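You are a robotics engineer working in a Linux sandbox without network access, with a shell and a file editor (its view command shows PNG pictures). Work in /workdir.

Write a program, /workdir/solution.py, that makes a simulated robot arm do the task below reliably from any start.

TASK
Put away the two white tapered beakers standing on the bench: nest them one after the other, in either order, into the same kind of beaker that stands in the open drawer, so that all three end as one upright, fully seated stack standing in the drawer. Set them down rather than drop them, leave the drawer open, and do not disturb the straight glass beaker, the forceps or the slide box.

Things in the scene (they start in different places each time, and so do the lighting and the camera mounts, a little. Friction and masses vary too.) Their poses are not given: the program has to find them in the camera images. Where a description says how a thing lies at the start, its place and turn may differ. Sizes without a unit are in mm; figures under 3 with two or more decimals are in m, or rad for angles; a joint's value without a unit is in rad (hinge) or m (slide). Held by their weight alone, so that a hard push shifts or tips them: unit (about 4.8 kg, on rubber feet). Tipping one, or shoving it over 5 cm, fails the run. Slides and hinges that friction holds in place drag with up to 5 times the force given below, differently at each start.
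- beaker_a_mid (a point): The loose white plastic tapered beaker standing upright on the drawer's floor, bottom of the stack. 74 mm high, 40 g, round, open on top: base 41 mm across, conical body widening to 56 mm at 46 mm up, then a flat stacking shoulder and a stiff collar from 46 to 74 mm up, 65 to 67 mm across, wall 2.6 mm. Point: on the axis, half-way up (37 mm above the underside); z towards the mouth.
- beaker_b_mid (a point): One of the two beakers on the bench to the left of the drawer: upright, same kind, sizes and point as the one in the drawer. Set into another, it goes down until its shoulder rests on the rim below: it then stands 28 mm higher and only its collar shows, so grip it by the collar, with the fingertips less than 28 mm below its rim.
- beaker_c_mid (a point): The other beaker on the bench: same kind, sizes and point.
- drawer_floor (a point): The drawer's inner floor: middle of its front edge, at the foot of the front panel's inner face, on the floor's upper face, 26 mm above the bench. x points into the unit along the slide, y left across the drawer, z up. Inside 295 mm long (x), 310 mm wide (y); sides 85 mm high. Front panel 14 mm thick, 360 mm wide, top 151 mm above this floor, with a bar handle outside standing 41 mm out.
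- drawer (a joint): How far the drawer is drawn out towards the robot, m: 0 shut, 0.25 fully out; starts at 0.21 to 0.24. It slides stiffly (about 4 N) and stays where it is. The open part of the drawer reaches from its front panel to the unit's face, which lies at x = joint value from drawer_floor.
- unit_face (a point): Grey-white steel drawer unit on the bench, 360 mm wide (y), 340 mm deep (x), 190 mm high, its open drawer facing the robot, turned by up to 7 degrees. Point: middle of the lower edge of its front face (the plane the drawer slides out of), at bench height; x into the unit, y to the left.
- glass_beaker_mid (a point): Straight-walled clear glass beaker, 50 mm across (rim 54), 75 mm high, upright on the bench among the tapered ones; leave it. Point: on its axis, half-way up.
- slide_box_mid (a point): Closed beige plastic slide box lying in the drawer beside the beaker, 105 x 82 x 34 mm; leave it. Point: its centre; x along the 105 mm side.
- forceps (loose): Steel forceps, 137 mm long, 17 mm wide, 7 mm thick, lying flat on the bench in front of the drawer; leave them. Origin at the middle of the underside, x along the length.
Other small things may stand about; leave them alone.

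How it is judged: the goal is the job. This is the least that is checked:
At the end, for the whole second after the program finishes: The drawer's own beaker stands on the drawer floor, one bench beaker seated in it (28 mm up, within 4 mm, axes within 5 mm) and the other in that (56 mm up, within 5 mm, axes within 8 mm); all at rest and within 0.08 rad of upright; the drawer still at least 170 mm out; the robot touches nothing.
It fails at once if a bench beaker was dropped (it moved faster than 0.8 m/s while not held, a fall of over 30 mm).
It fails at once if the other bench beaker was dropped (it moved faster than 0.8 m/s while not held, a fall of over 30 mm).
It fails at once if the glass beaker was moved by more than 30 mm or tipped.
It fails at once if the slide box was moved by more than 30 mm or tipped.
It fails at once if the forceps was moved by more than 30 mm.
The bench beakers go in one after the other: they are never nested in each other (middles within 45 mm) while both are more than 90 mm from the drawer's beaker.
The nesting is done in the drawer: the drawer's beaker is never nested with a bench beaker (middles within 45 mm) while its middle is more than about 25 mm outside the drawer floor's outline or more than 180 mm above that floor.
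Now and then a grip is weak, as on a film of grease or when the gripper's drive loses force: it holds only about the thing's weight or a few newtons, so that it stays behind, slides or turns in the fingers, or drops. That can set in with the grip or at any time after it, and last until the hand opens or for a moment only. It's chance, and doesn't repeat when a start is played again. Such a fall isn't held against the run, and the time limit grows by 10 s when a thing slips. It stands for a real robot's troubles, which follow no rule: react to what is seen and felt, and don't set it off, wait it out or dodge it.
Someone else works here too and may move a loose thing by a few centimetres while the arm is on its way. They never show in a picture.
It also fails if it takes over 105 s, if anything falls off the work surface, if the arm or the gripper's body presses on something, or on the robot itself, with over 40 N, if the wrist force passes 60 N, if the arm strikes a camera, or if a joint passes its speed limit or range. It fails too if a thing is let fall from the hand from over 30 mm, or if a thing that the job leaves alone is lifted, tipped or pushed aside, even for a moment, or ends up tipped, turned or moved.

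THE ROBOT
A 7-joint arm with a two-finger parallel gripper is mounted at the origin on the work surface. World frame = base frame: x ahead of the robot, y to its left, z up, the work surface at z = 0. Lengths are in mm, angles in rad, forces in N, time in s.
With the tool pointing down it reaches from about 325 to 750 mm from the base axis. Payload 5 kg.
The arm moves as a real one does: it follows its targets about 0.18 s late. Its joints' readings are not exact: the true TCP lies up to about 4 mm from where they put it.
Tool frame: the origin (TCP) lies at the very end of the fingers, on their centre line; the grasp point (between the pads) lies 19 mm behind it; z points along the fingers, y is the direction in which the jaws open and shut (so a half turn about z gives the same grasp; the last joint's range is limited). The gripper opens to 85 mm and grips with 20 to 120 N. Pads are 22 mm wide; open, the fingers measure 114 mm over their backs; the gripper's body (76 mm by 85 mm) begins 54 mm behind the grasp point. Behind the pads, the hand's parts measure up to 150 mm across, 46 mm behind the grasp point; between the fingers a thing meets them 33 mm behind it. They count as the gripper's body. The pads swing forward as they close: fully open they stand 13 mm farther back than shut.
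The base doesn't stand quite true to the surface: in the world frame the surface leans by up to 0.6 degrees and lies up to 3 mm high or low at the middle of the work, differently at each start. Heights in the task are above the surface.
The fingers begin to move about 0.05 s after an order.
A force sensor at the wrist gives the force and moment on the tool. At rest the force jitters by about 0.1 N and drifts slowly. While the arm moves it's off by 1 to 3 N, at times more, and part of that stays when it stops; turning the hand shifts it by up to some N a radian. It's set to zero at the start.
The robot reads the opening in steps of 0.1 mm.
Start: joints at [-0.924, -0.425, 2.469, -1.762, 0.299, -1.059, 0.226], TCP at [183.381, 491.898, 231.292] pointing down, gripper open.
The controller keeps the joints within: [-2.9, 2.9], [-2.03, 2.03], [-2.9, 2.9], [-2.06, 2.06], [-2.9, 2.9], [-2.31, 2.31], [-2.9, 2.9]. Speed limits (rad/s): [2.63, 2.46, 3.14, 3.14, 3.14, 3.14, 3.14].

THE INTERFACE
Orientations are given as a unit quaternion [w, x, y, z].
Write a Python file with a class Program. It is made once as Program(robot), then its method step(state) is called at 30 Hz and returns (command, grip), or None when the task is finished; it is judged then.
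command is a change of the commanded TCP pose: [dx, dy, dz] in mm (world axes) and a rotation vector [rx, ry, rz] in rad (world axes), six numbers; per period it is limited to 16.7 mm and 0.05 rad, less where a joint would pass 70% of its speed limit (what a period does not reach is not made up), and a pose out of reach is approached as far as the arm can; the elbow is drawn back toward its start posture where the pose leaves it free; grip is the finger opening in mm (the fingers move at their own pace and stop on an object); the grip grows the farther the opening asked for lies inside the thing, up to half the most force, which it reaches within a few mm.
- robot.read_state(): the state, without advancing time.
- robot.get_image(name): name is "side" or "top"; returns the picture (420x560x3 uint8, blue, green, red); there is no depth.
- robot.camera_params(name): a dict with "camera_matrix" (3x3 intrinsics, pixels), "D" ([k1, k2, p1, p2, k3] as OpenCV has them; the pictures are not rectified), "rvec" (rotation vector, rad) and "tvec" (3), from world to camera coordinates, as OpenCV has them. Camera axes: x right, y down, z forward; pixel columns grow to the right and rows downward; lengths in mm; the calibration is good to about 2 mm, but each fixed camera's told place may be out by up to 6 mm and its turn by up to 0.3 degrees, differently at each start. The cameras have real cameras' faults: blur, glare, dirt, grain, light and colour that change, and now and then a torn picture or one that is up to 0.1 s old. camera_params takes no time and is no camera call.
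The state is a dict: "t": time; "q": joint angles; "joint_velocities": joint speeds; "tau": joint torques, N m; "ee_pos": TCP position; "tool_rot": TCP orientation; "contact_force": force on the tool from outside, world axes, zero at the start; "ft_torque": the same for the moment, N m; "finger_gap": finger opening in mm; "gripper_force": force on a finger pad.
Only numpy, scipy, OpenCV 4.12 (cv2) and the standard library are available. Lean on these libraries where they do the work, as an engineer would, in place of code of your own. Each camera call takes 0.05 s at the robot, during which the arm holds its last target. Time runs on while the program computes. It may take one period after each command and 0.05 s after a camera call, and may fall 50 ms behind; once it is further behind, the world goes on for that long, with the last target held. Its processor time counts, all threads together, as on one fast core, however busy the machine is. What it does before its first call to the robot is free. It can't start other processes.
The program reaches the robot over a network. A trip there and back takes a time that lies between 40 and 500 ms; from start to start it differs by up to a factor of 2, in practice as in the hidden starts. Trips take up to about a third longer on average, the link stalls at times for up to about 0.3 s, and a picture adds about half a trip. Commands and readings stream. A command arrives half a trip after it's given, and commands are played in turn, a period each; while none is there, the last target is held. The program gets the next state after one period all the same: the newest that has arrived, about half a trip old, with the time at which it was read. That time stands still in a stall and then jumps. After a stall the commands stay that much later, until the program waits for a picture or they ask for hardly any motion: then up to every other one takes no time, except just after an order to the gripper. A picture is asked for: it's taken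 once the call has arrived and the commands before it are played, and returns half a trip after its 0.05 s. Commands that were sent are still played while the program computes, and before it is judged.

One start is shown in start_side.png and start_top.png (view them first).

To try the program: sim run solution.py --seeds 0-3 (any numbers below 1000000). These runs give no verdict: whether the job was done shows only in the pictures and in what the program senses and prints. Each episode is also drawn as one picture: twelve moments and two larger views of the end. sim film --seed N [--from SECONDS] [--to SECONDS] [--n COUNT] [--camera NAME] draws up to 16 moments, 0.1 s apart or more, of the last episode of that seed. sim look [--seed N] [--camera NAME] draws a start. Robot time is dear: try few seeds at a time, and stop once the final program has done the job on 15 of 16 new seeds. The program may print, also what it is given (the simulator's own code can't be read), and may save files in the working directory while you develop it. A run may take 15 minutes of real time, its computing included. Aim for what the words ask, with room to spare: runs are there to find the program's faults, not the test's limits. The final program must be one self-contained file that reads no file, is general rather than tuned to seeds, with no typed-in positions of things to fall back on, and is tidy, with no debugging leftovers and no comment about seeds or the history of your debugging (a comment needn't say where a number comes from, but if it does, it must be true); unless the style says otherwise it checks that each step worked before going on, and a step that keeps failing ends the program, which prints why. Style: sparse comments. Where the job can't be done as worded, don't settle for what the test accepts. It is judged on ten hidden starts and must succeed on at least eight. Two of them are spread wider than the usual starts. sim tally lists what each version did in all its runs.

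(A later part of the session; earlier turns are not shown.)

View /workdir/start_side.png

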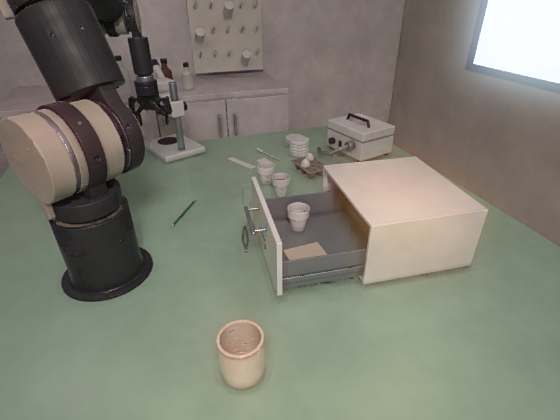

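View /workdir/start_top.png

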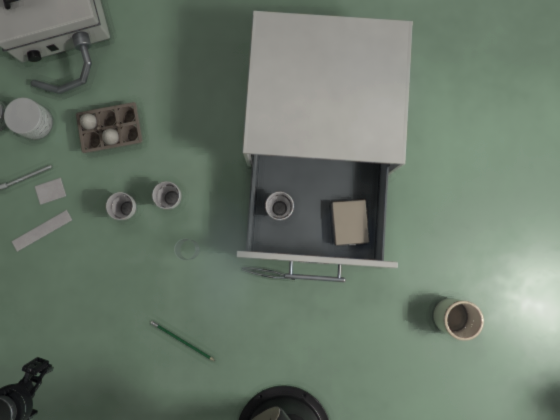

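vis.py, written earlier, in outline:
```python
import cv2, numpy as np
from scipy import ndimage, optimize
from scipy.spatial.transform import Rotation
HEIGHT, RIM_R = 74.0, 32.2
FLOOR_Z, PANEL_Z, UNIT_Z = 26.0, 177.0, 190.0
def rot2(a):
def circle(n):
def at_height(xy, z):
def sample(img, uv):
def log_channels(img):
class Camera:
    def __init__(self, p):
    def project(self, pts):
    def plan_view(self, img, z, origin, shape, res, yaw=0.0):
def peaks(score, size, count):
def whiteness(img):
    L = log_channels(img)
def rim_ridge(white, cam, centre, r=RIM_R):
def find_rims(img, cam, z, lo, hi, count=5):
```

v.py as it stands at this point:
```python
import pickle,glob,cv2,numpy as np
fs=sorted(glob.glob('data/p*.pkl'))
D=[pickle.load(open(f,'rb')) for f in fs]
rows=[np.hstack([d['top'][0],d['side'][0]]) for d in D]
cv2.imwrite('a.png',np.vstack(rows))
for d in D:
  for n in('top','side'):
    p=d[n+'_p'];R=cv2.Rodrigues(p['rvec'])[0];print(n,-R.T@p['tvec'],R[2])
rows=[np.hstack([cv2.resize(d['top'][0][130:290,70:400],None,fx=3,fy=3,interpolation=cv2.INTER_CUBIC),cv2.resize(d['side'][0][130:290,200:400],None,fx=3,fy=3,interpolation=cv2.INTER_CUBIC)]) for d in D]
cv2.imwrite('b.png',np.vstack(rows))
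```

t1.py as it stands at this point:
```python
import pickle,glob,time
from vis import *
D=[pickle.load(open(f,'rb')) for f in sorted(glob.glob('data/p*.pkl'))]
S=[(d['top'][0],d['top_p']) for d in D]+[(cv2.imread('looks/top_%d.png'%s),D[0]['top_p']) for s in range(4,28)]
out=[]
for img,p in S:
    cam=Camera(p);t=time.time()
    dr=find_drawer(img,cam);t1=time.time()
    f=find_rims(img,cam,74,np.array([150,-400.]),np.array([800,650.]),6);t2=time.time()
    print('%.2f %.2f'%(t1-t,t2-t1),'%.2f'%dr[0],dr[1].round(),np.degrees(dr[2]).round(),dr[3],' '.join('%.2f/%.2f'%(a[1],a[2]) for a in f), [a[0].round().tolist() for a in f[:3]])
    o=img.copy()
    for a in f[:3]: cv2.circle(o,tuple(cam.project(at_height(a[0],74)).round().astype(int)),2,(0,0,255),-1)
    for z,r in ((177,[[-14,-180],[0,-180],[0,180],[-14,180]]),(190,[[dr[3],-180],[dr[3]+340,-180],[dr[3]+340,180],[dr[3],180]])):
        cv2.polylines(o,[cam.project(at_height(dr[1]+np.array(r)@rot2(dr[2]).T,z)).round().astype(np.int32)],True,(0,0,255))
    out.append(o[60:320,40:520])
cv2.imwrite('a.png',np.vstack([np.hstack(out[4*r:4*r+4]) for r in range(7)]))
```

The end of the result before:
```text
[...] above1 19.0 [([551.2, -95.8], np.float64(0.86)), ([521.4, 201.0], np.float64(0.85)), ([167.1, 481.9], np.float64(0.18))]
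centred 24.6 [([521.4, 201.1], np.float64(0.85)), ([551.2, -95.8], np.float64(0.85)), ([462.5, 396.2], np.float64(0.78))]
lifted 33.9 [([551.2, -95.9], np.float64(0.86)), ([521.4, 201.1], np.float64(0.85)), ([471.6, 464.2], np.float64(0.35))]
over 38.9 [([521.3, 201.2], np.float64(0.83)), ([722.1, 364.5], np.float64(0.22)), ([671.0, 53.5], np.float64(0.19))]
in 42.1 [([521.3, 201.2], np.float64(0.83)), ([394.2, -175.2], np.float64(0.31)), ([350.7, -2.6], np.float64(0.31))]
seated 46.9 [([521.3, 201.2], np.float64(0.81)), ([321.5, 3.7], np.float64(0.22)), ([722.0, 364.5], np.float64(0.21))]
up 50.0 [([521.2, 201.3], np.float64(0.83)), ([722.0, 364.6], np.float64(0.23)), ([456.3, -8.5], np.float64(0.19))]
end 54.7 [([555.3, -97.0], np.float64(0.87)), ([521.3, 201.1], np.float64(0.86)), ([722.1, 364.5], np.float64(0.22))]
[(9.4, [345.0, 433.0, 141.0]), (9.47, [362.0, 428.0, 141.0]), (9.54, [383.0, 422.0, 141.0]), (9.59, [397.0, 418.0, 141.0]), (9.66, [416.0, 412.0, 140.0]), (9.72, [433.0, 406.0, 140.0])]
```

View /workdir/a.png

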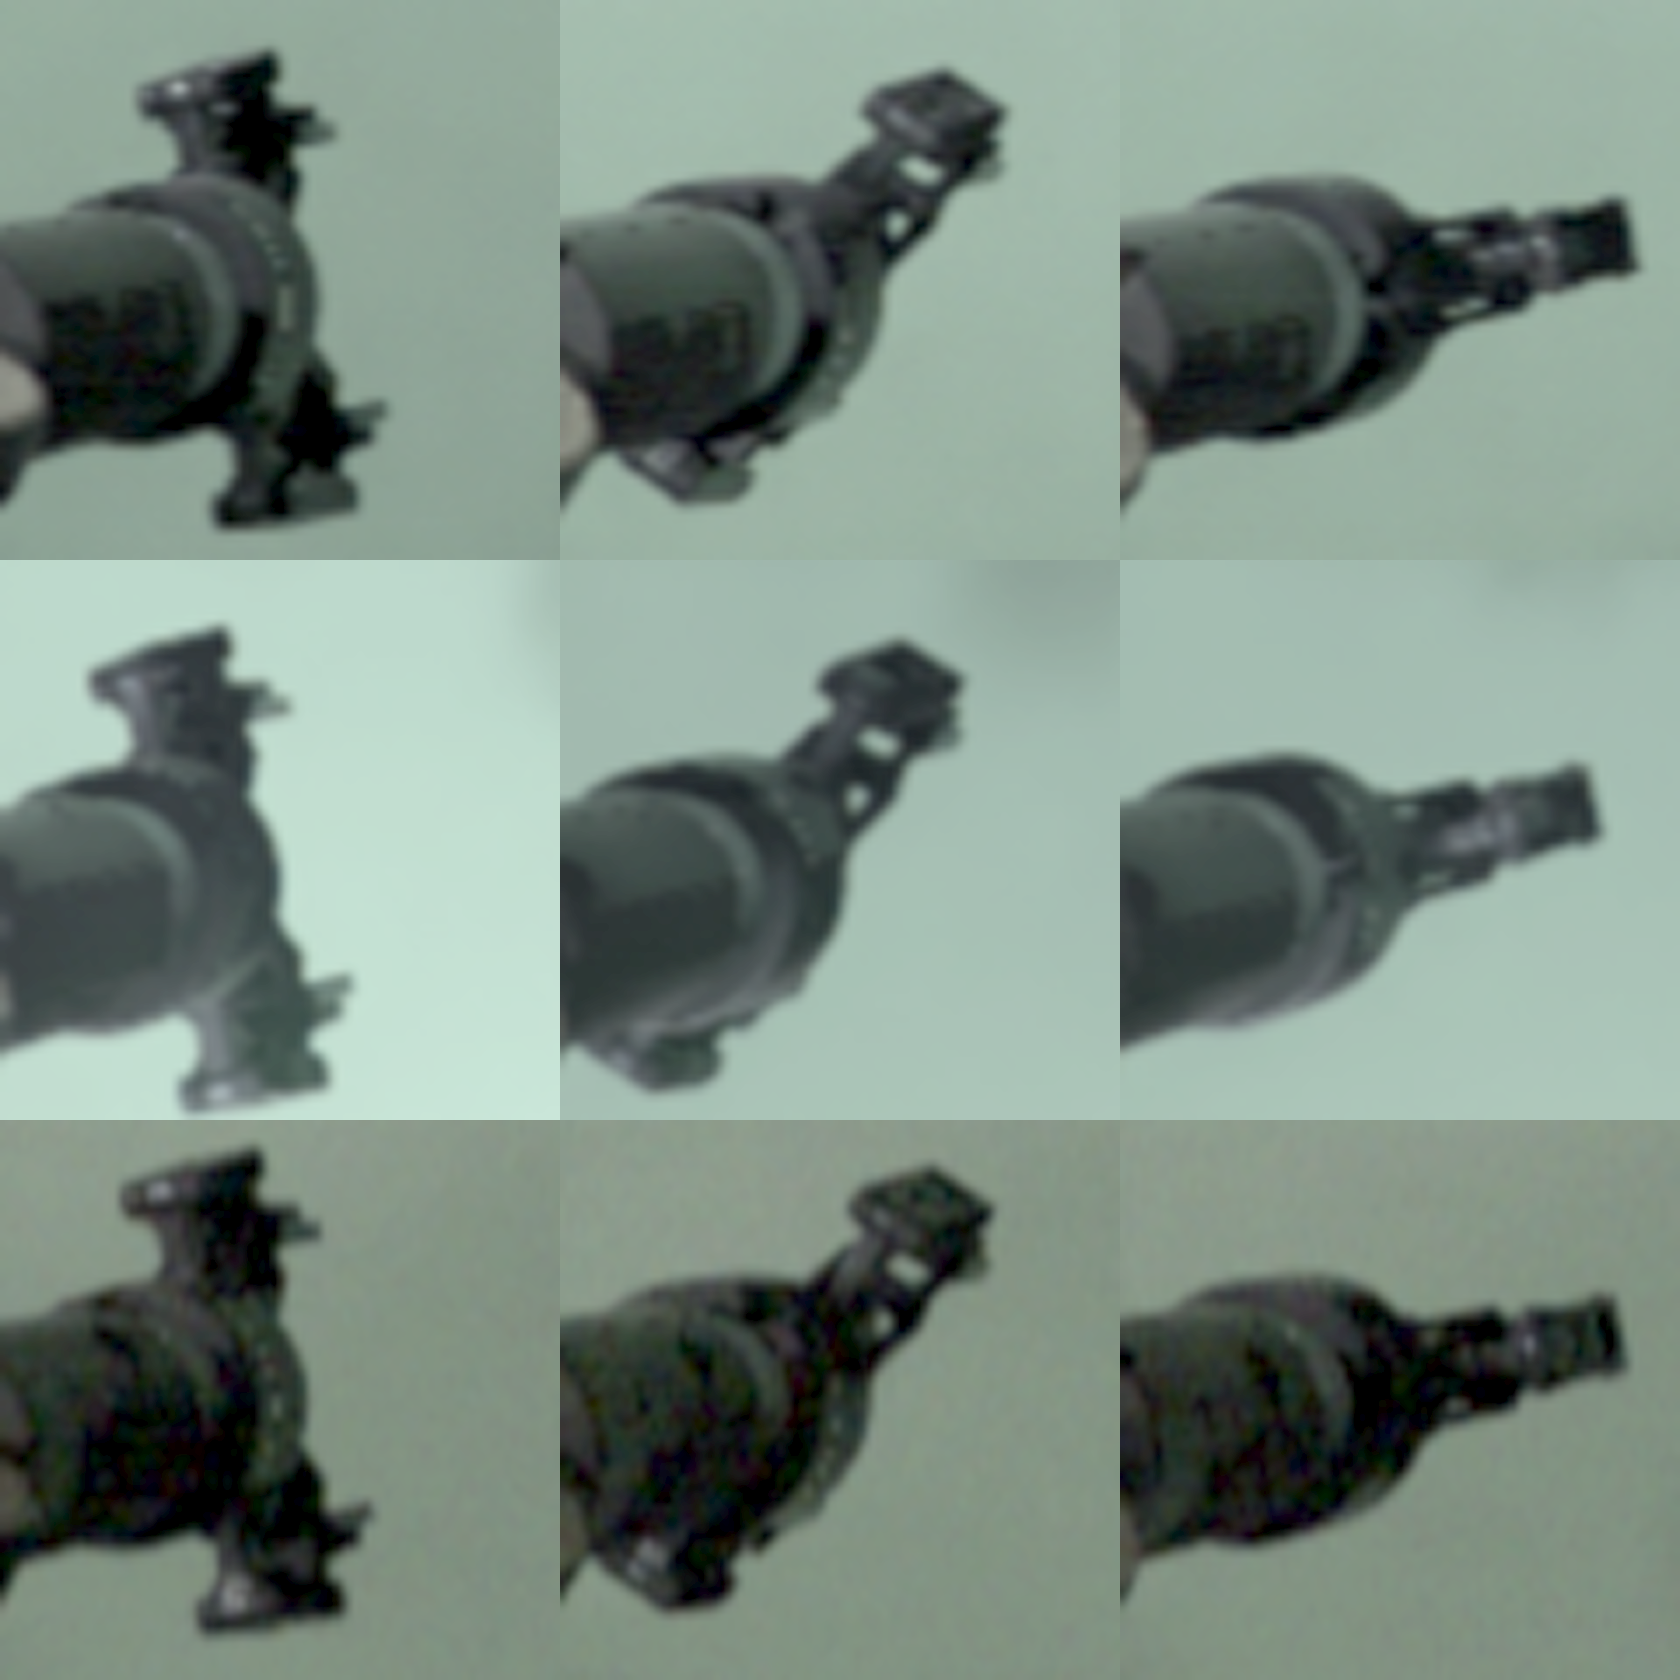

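```bash
cd /workdir; cat > t4.py <<'E'
import pickle,glob,itertools
from vis import *
def qrot(q): return Rotation.from_quat(np.roll(q,-1)).as_matrix()
def parts(p):
    P=[]
    def prism(hw,*yd):
        for s in(1,-1): P.append(np.array([[x,s*y,-d] for x in(-hw,hw) for y,d in yd]))
    prism(11,(42.5,13),(p[0],13),(p[1],50),(42.5,50))
    prism(p[2],(p[3],p[4]),(p[5],p[6]),(p[7],p[8]),(p[9],p[8]))
    prism(p[10],(p[11],p[12]),(p[13],p[12]),(p[3],p[4]))
    prism(p[14],(20,p[15]),(p[16],p[17]),(20,p[18]))
    prism(p[19],(20,p[20]),(64,p[20]))
    P.append(np.vstack([at_height(circle(24)*[p[21],p[22]],-d) for d in(p[23],p[24])]))
    P.append(np.vstack([at_height(circle(24)*p[25],-d) for d in(150,300)]))
    return P
p0=np.array([49,54, 13,62,58,72,62,75,112,58, 13.5,43,48,56, 18,100,52,62,90, 9,108, 38,42,95,160,31.])
RES=.5;N=200
def render(cam,pos,R,P,z,origin,n):
    m=np.zeros((n,n),np.uint8)
    for q in P:
        w=pos+q@R.T
        xy=cam.pos[:2]+(w[:,:2]-cam.pos[:2])*((z-cam.pos[2])/(w[:,2:]-cam.pos[2]))
        cv2.fillConvexPoly(m,cv2.convexHull(np.rint((xy-origin)[:,::-1]*16).astype(np.int32)),255,cv2.LINE_AA,4)
    return m.astype(np.float32)
def dog(a,s): return cv2.GaussianBlur(a,(0,0),s)-cv2.GaussianBlur(a,(0,0),4.0)
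S=[]
for f in sorted(glob.glob('data/e[12]*')):
    d=pickle.load(open(f,'rb'));cam=Camera(d['p']['top'])
    for name,a,b,st,pos in d['shots']:
        if name in('c1','c2','c3','centred','v1','v2'):
            pos=st['ee_pos'];z=pos[2]+80;o=pos[:2]-[90,100]+[0,0]
            v=cam.plan_view(a[...,1].astype(np.float32),z,o-25,(230,230),1.0)
            S.append((f,name,cam,pos,qrot(st['tool_rot']),z,o,v,dog(v,.7)))
def fit(s,P):
    f,name,cam,pos,R,z,o,v,dv=s
    m=render(cam,pos,R,P,z,o,180)
    r=cv2.matchTemplate(dv,-dog(m,1.8),cv2.TM_CCOEFF_NORMED)
    r=cv2.resize(r,None,fx=5,fy=5,interpolation=cv2.INTER_CUBIC)
    ij=np.array(np.unravel_index(r.argmax(),r.shape));return (ij-2)/5-25,r.max(),m
def cost(p):
    P=parts(p);F=[fit(s,P) for s in S]
    c=-np.mean([x[1] for x in F])
    for f in set(s[0] for s in S):
        c+=0.002*np.var([x[0] for x,s in zip(F,S) if s[0]==f],axis=0).sum()
    return c+2e-5*((p-p0)**2).sum()
p=p0.copy();c=cost(p);print(c)
for s in S: print(s[0],s[1],fit(s,parts(p))[:2])
for st in (3,2,2,1,1,1,.5):
    for i in range(len(p)):
        for sg in(1,-1):
            q=p.copy();q[i]+=sg*st;cq=cost(q)
            if cq<c:p,c=q,cq;break
    print(c)
print(p.tolist())
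out=[]
for s in S:
    e,sc,m=fit(s,parts(p));print(s[0],s[1],e,sc)
    v=cv2.resize(cv2.getRectSubPix(s[7],(180,180),(114.5+e[1],114.5+e[0])),None,fx=2,fy=2);v=cv2.cvtColor((v/v.max()*255).astype(np.uint8),8)
    cv2.drawContours(v,cv2.findContours((cv2.resize(m,None,fx=2,fy=2)>127).astype(np.uint8),1,1)[0],-1,(0,0,255));out.append(v)
cv2.imwrite('a.png',np.vstack([np.hstack(out[2+4*i:6+4*i]) for i in range(3)]))
E
python3 t4.py
```

View /workdir/a.png

```text
0.14431860943794245
data/e1_8230.pkl v1 (array([ 0.4, 21.4]), np.float32(0.6219721))
data/e1_8230.pkl v2 (array([4.8, 4.8]), np.float32(0.32892838))
data/e2_17723.pkl c1 (array([-1.6, -0.4]), np.float32(0.26565093))
data/e2_17723.pkl c2 (array([-1.6, -1.2]), np.float32(0.23719636))
data/e2_17723.pkl c3 (array([-4.2, 14.6]), np.float32(0.5478479))
data/e2_17723.pkl centred (array([ 1.4, -3.4]), np.float32(0.27975598))
data/e2_30435.pkl c1 (array([-7.6, 11.8]), np.float32(0.29280615))
data/e2_30435.pkl c2 (array([-12.6,  25.4]), np.float32(0.26693416))
data/e2_30435.pkl c3 (array([-9.4, 25.4]), np.float32(0.5808745))
data/e2_30435.pkl centred (array([-4.8,  8.6]), np.float32(0.29791045))
data/e2_3102.pkl c1 (array([3.6, 4.8]), np.float32(0.28634447))
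data/e2_3102.pkl c2 (array([-1.4, 17.8]), np.float32(0.2531908))
data/e2_3102.pkl c3 (array([ 1.6, 19.4]), np.float32(0.5858103))
data/e2_3102.pkl centred (array([5.6, 3.4]), np.float32(0.28425705))
-0.3450717517280578
-0.4993398307609558
-0.5989749346542359
-0.6450846099472046
-0.6609385588455201
-0.6791535457229614
-0.6891058427238465
[52.5, 56.0, 12.0, 65.5, 50.5, 73.5, 52.5, 67.5, 104.5, 57.0, 9.5, 45.0, 57.0, 57.0, 16.5, 96.5, 45.5, 56.5, 79.5, 6.0, 99.5, 34.5, 36.0, 105.5, 170.5, 31.0]
data/e1_8230.pkl v1 [3.2 9.6] 0.75623566
data/e1_8230.pkl v2 [3.4 8.6] 0.7419951
data/e2_17723.pkl c1 [-2.8  3.4] 0.72184783
data/e2_17723.pkl c2 [-1.4  2.4] 0.6464666
data/e2_17723.pkl c3 [-1.6  3. ] 0.6811156
data/e2_17723.pkl centred [0.  0.4] 0.7352255
data/e2_30435.pkl c1 [-8.4 15.6] 0.7634887
data/e2_30435.pkl c2 [-6.4 14.4] 0.70136046
data/e2_30435.pkl c3 [-6.6 14.6] 0.7211424
data/e2_30435.pkl centred [-5.6 12.6] 0.76605225
data/e2_3102.pkl c1 [2.8 8.4] 0.7314318
data/e2_3102.pkl c2 [4.4 7.6] 0.67797095
data/e2_3102.pkl c3 [3.8 8.4] 0.6941064
data/e2_3102.pkl centred [4.6 6.6] 0.73583305
```

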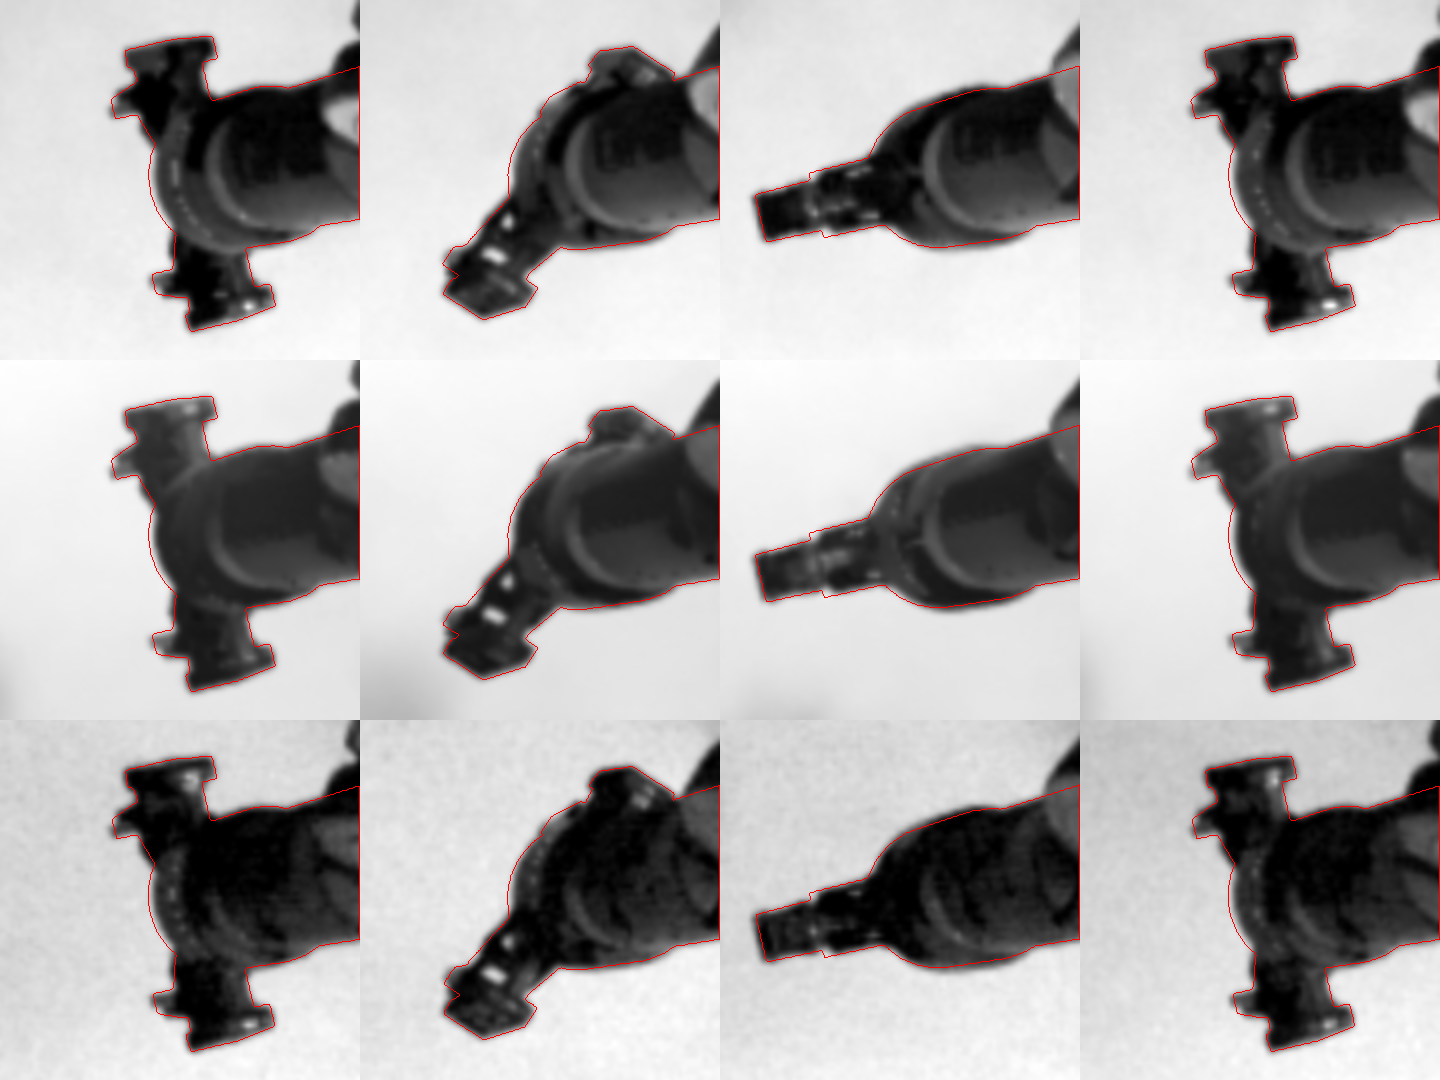

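```bash
cd /workdir; python3 - <<'E'
s=open('t4.py').read()
s=s[:s.index('p=p0.copy()')].replace("('c1','c2','c3','centred','v1','v2')","('c1','c2','c3','centred','above0','above1','end')")
s+='''
p=np.array([52.5, 56.0, 12.0, 65.5, 50.5, 73.5, 52.5, 67.5, 104.5, 57.0, 9.5, 45.0, 57.0, 57.0, 16.5, 96.5, 45.5, 56.5, 79.5, 6.0, 99.5, 34.5, 36.0, 105.5, 170.5, 31.0])
for s in S: print(s[0],s[1],s[3].round(),fit(s,parts(p))[:2])
'''
exec(s)
E
cat >> vis.py <<'E'

def find_glass(img, cam, lo, hi):
    L = log_channels(img)
    grey = cv2.GaussianBlur(L.mean(2), (0, 0), 0.7)
    res, pad = 2.0, 16
    h, w = (np.subtract(hi, lo) / res).astype(int)
    origin, shape = np.asarray(lo, float) - pad * res, (h + 2 * pad, w + 2 * pad)
    score = np.zeros((h, w), np.float32)
    for z, r in ((75, 25.5), (0, 24.5)):
        view = cam.plan_view(grey, z, origin, shape, res)
        gx, gy = np.gradient(view)
        norm = gx * gx + gy * gy + 0.006 ** 2
        c2, s2 = (gx * gx - gy * gy) / norm, 2 * gx * gy / norm
        for x, y in circle(32):
            i, j = np.rint(pad + np.array([x, y]) * r / res).astype(int)
            score += (np.float32(x * x - y * y) * c2[i:i + h, j:j + w] + np.float32(2 * x * y) * s2[i:i + h, j:j + w]) / 64
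    green = cv2.blur(cam.plan_view(L[..., 1] - (L[..., 0] + L[..., 2]) / 2, 37, lo, (h, w), res), (19, 19))
    score[green < 0.5 * np.median(green)] = 0
    return [(lo + ij * res, score[tuple(ij)]) for ij in peaks(score, 25, 4)]
E
cat > t5.py <<'E'
import pickle,glob,time
from vis import *
D=[pickle.load(open(f,'rb')) for f in sorted(glob.glob('data/p*.pkl'))]
S=[(d['top'][0],d['top_p']) for d in D]+[(cv2.imread('looks/top_%d.png'%s),D[0]['top_p']) for s in range(4,28)]
out=[]
for img,p in S:
    cam=Camera(p);t=time.time()
    f=find_glass(img,cam,np.array([250,0.]),np.array([800,650.]))
    print('%.2f'%(time.time()-t),' '.join('%.2f'%a[1] for a in f))
    o=img.copy()
    for k,a in enumerate(f[:2]): cv2.circle(o,tuple(cam.project(at_height(a[0],37)).round().astype(int)),2,(255*k,0,255),-1)
    out.append(o[100:320,20:290])
cv2.imwrite('a.png',np.vstack([np.hstack(out[7*r:7*r+7]) for r in range(4)]))
E
python3 t5.py
```

View /workdir/a.png

```text
data/e1_8230.pkl end [506. 195. 261.] (array([10.4,  2. ]), np.float32(0.25164375))
data/e2_17723.pkl c1 [310. 440. 140.] (array([-2.8,  3.4]), np.float32(0.72184783))
data/e2_17723.pkl c2 [310. 440. 140.] (array([-1.4,  2.4]), np.float32(0.6464666))
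data/e2_17723.pkl c3 [310. 440. 140.] (array([-1.6,  3. ]), np.float32(0.6811156))
data/e2_17723.pkl above0 [462. 399.  90.] (array([-0.4,  2.8]), np.float32(0.60609245))
data/e2_17723.pkl above1 [462. 399.  90.] (array([0.4, 3.4]), np.float32(0.6459849))
data/e2_17723.pkl centred [310. 440. 140.] (array([0. , 0.4]), np.float32(0.7352255))
data/e2_17723.pkl end [380. 400. 260.] (array([-1.2,  4.4]), np.float32(0.72207856))
data/e2_30435.pkl c1 [310. 440. 140.] (array([-8.4, 15.6]), np.float32(0.7634887))
data/e2_30435.pkl c2 [310. 440. 140.] (array([-6.4, 14.4]), np.float32(0.70136046))
data/e2_30435.pkl c3 [310. 440. 140.] (array([-6.6, 14.6]), np.float32(0.7211424))
data/e2_30435.pkl above0 [485. 513.  90.] (array([-4.8, 17.6]), np.float32(0.6241386))
data/e2_30435.pkl above1 [485. 513.  90.] (array([-5.2, 16.4]), np.float32(0.7150497))
data/e2_30435.pkl centred [310. 440. 140.] (array([-5.6, 12.6]), np.float32(0.76605225))
data/e2_30435.pkl end [380. 400. 260.] (array([-5.4, 14.4]), np.float32(0.72468793))
data/e2_3102.pkl c1 [310. 440. 140.] (array([2.8, 8.4]), np.float32(0.7314318))
data/e2_3102.pkl c2 [310. 440. 140.] (array([4.4, 7.6]), np.float32(0.67797095))
data/e2_3102.pkl c3 [310. 440. 140.] (array([3.8, 8.4]), np.float32(0.6941064))
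data/e2_3102.pkl above0 [603. 374.  90.] (array([9.4, 8.6]), np.float32(0.55533445))
data/e2_3102.pkl above1 [603. 374.  90.] (array([8.8, 8.4]), np.float32(0.59950304))
data/e2_3102.pkl centred [310. 440. 140.] (array([4.6, 6.6]), np.float32(0.73583305))
data/e2_3102.pkl end [380. 400. 260.] (array([5.2, 7.8]), np.float32(0.71612453))
0.03 0.70 0.43 0.32 0.31
0.02 0.88 0.53 0.52 0.51
0.03 0.89 0.53 0.42 0.41
0.02 0.85 0.54 0.46 0.40
0.02 0.58 0.41 0.32 0.31
0.02 0.81 0.48 0.46 0.26
0.03 0.53 0.43 0.39 0.36
0.03 0.90 0.55 0.54 0.37
0.02 0.69 0.51 0.46 0.44
0.03 0.85 0.56 0.54 0.31
0.02 0.58 0.50 0.33 0.29
0.02 0.53 0.41 0.39 0.31
0.02 0.57 0.47 0.39 0.37
0.02 0.83 0.53 0.45 0.35
0.02 0.77 0.51 0.38 0.35
0.02 0.82 0.40 0.36 0.35
0.02 0.68 0.50 0.48 0.44
0.02 0.86 0.49 0.47 0.32
0.02 0.67 0.41 0.35 0.35
0.02 0.79 0.46 0.45 0.39
0.02 0.65 0.43 0.39 0.34
0.02 0.89 0.54 0.50 0.36
0.03 0.87 0.57 0.42 0.38
0.02 0.91 0.44 0.43 0.41
0.02 0.72 0.54 0.47 0.47
0.02 0.61 0.53 0.47 0.34
0.02 0.59 0.37 0.37 0.34
0.02 0.70 0.45 0.39 0.36
```

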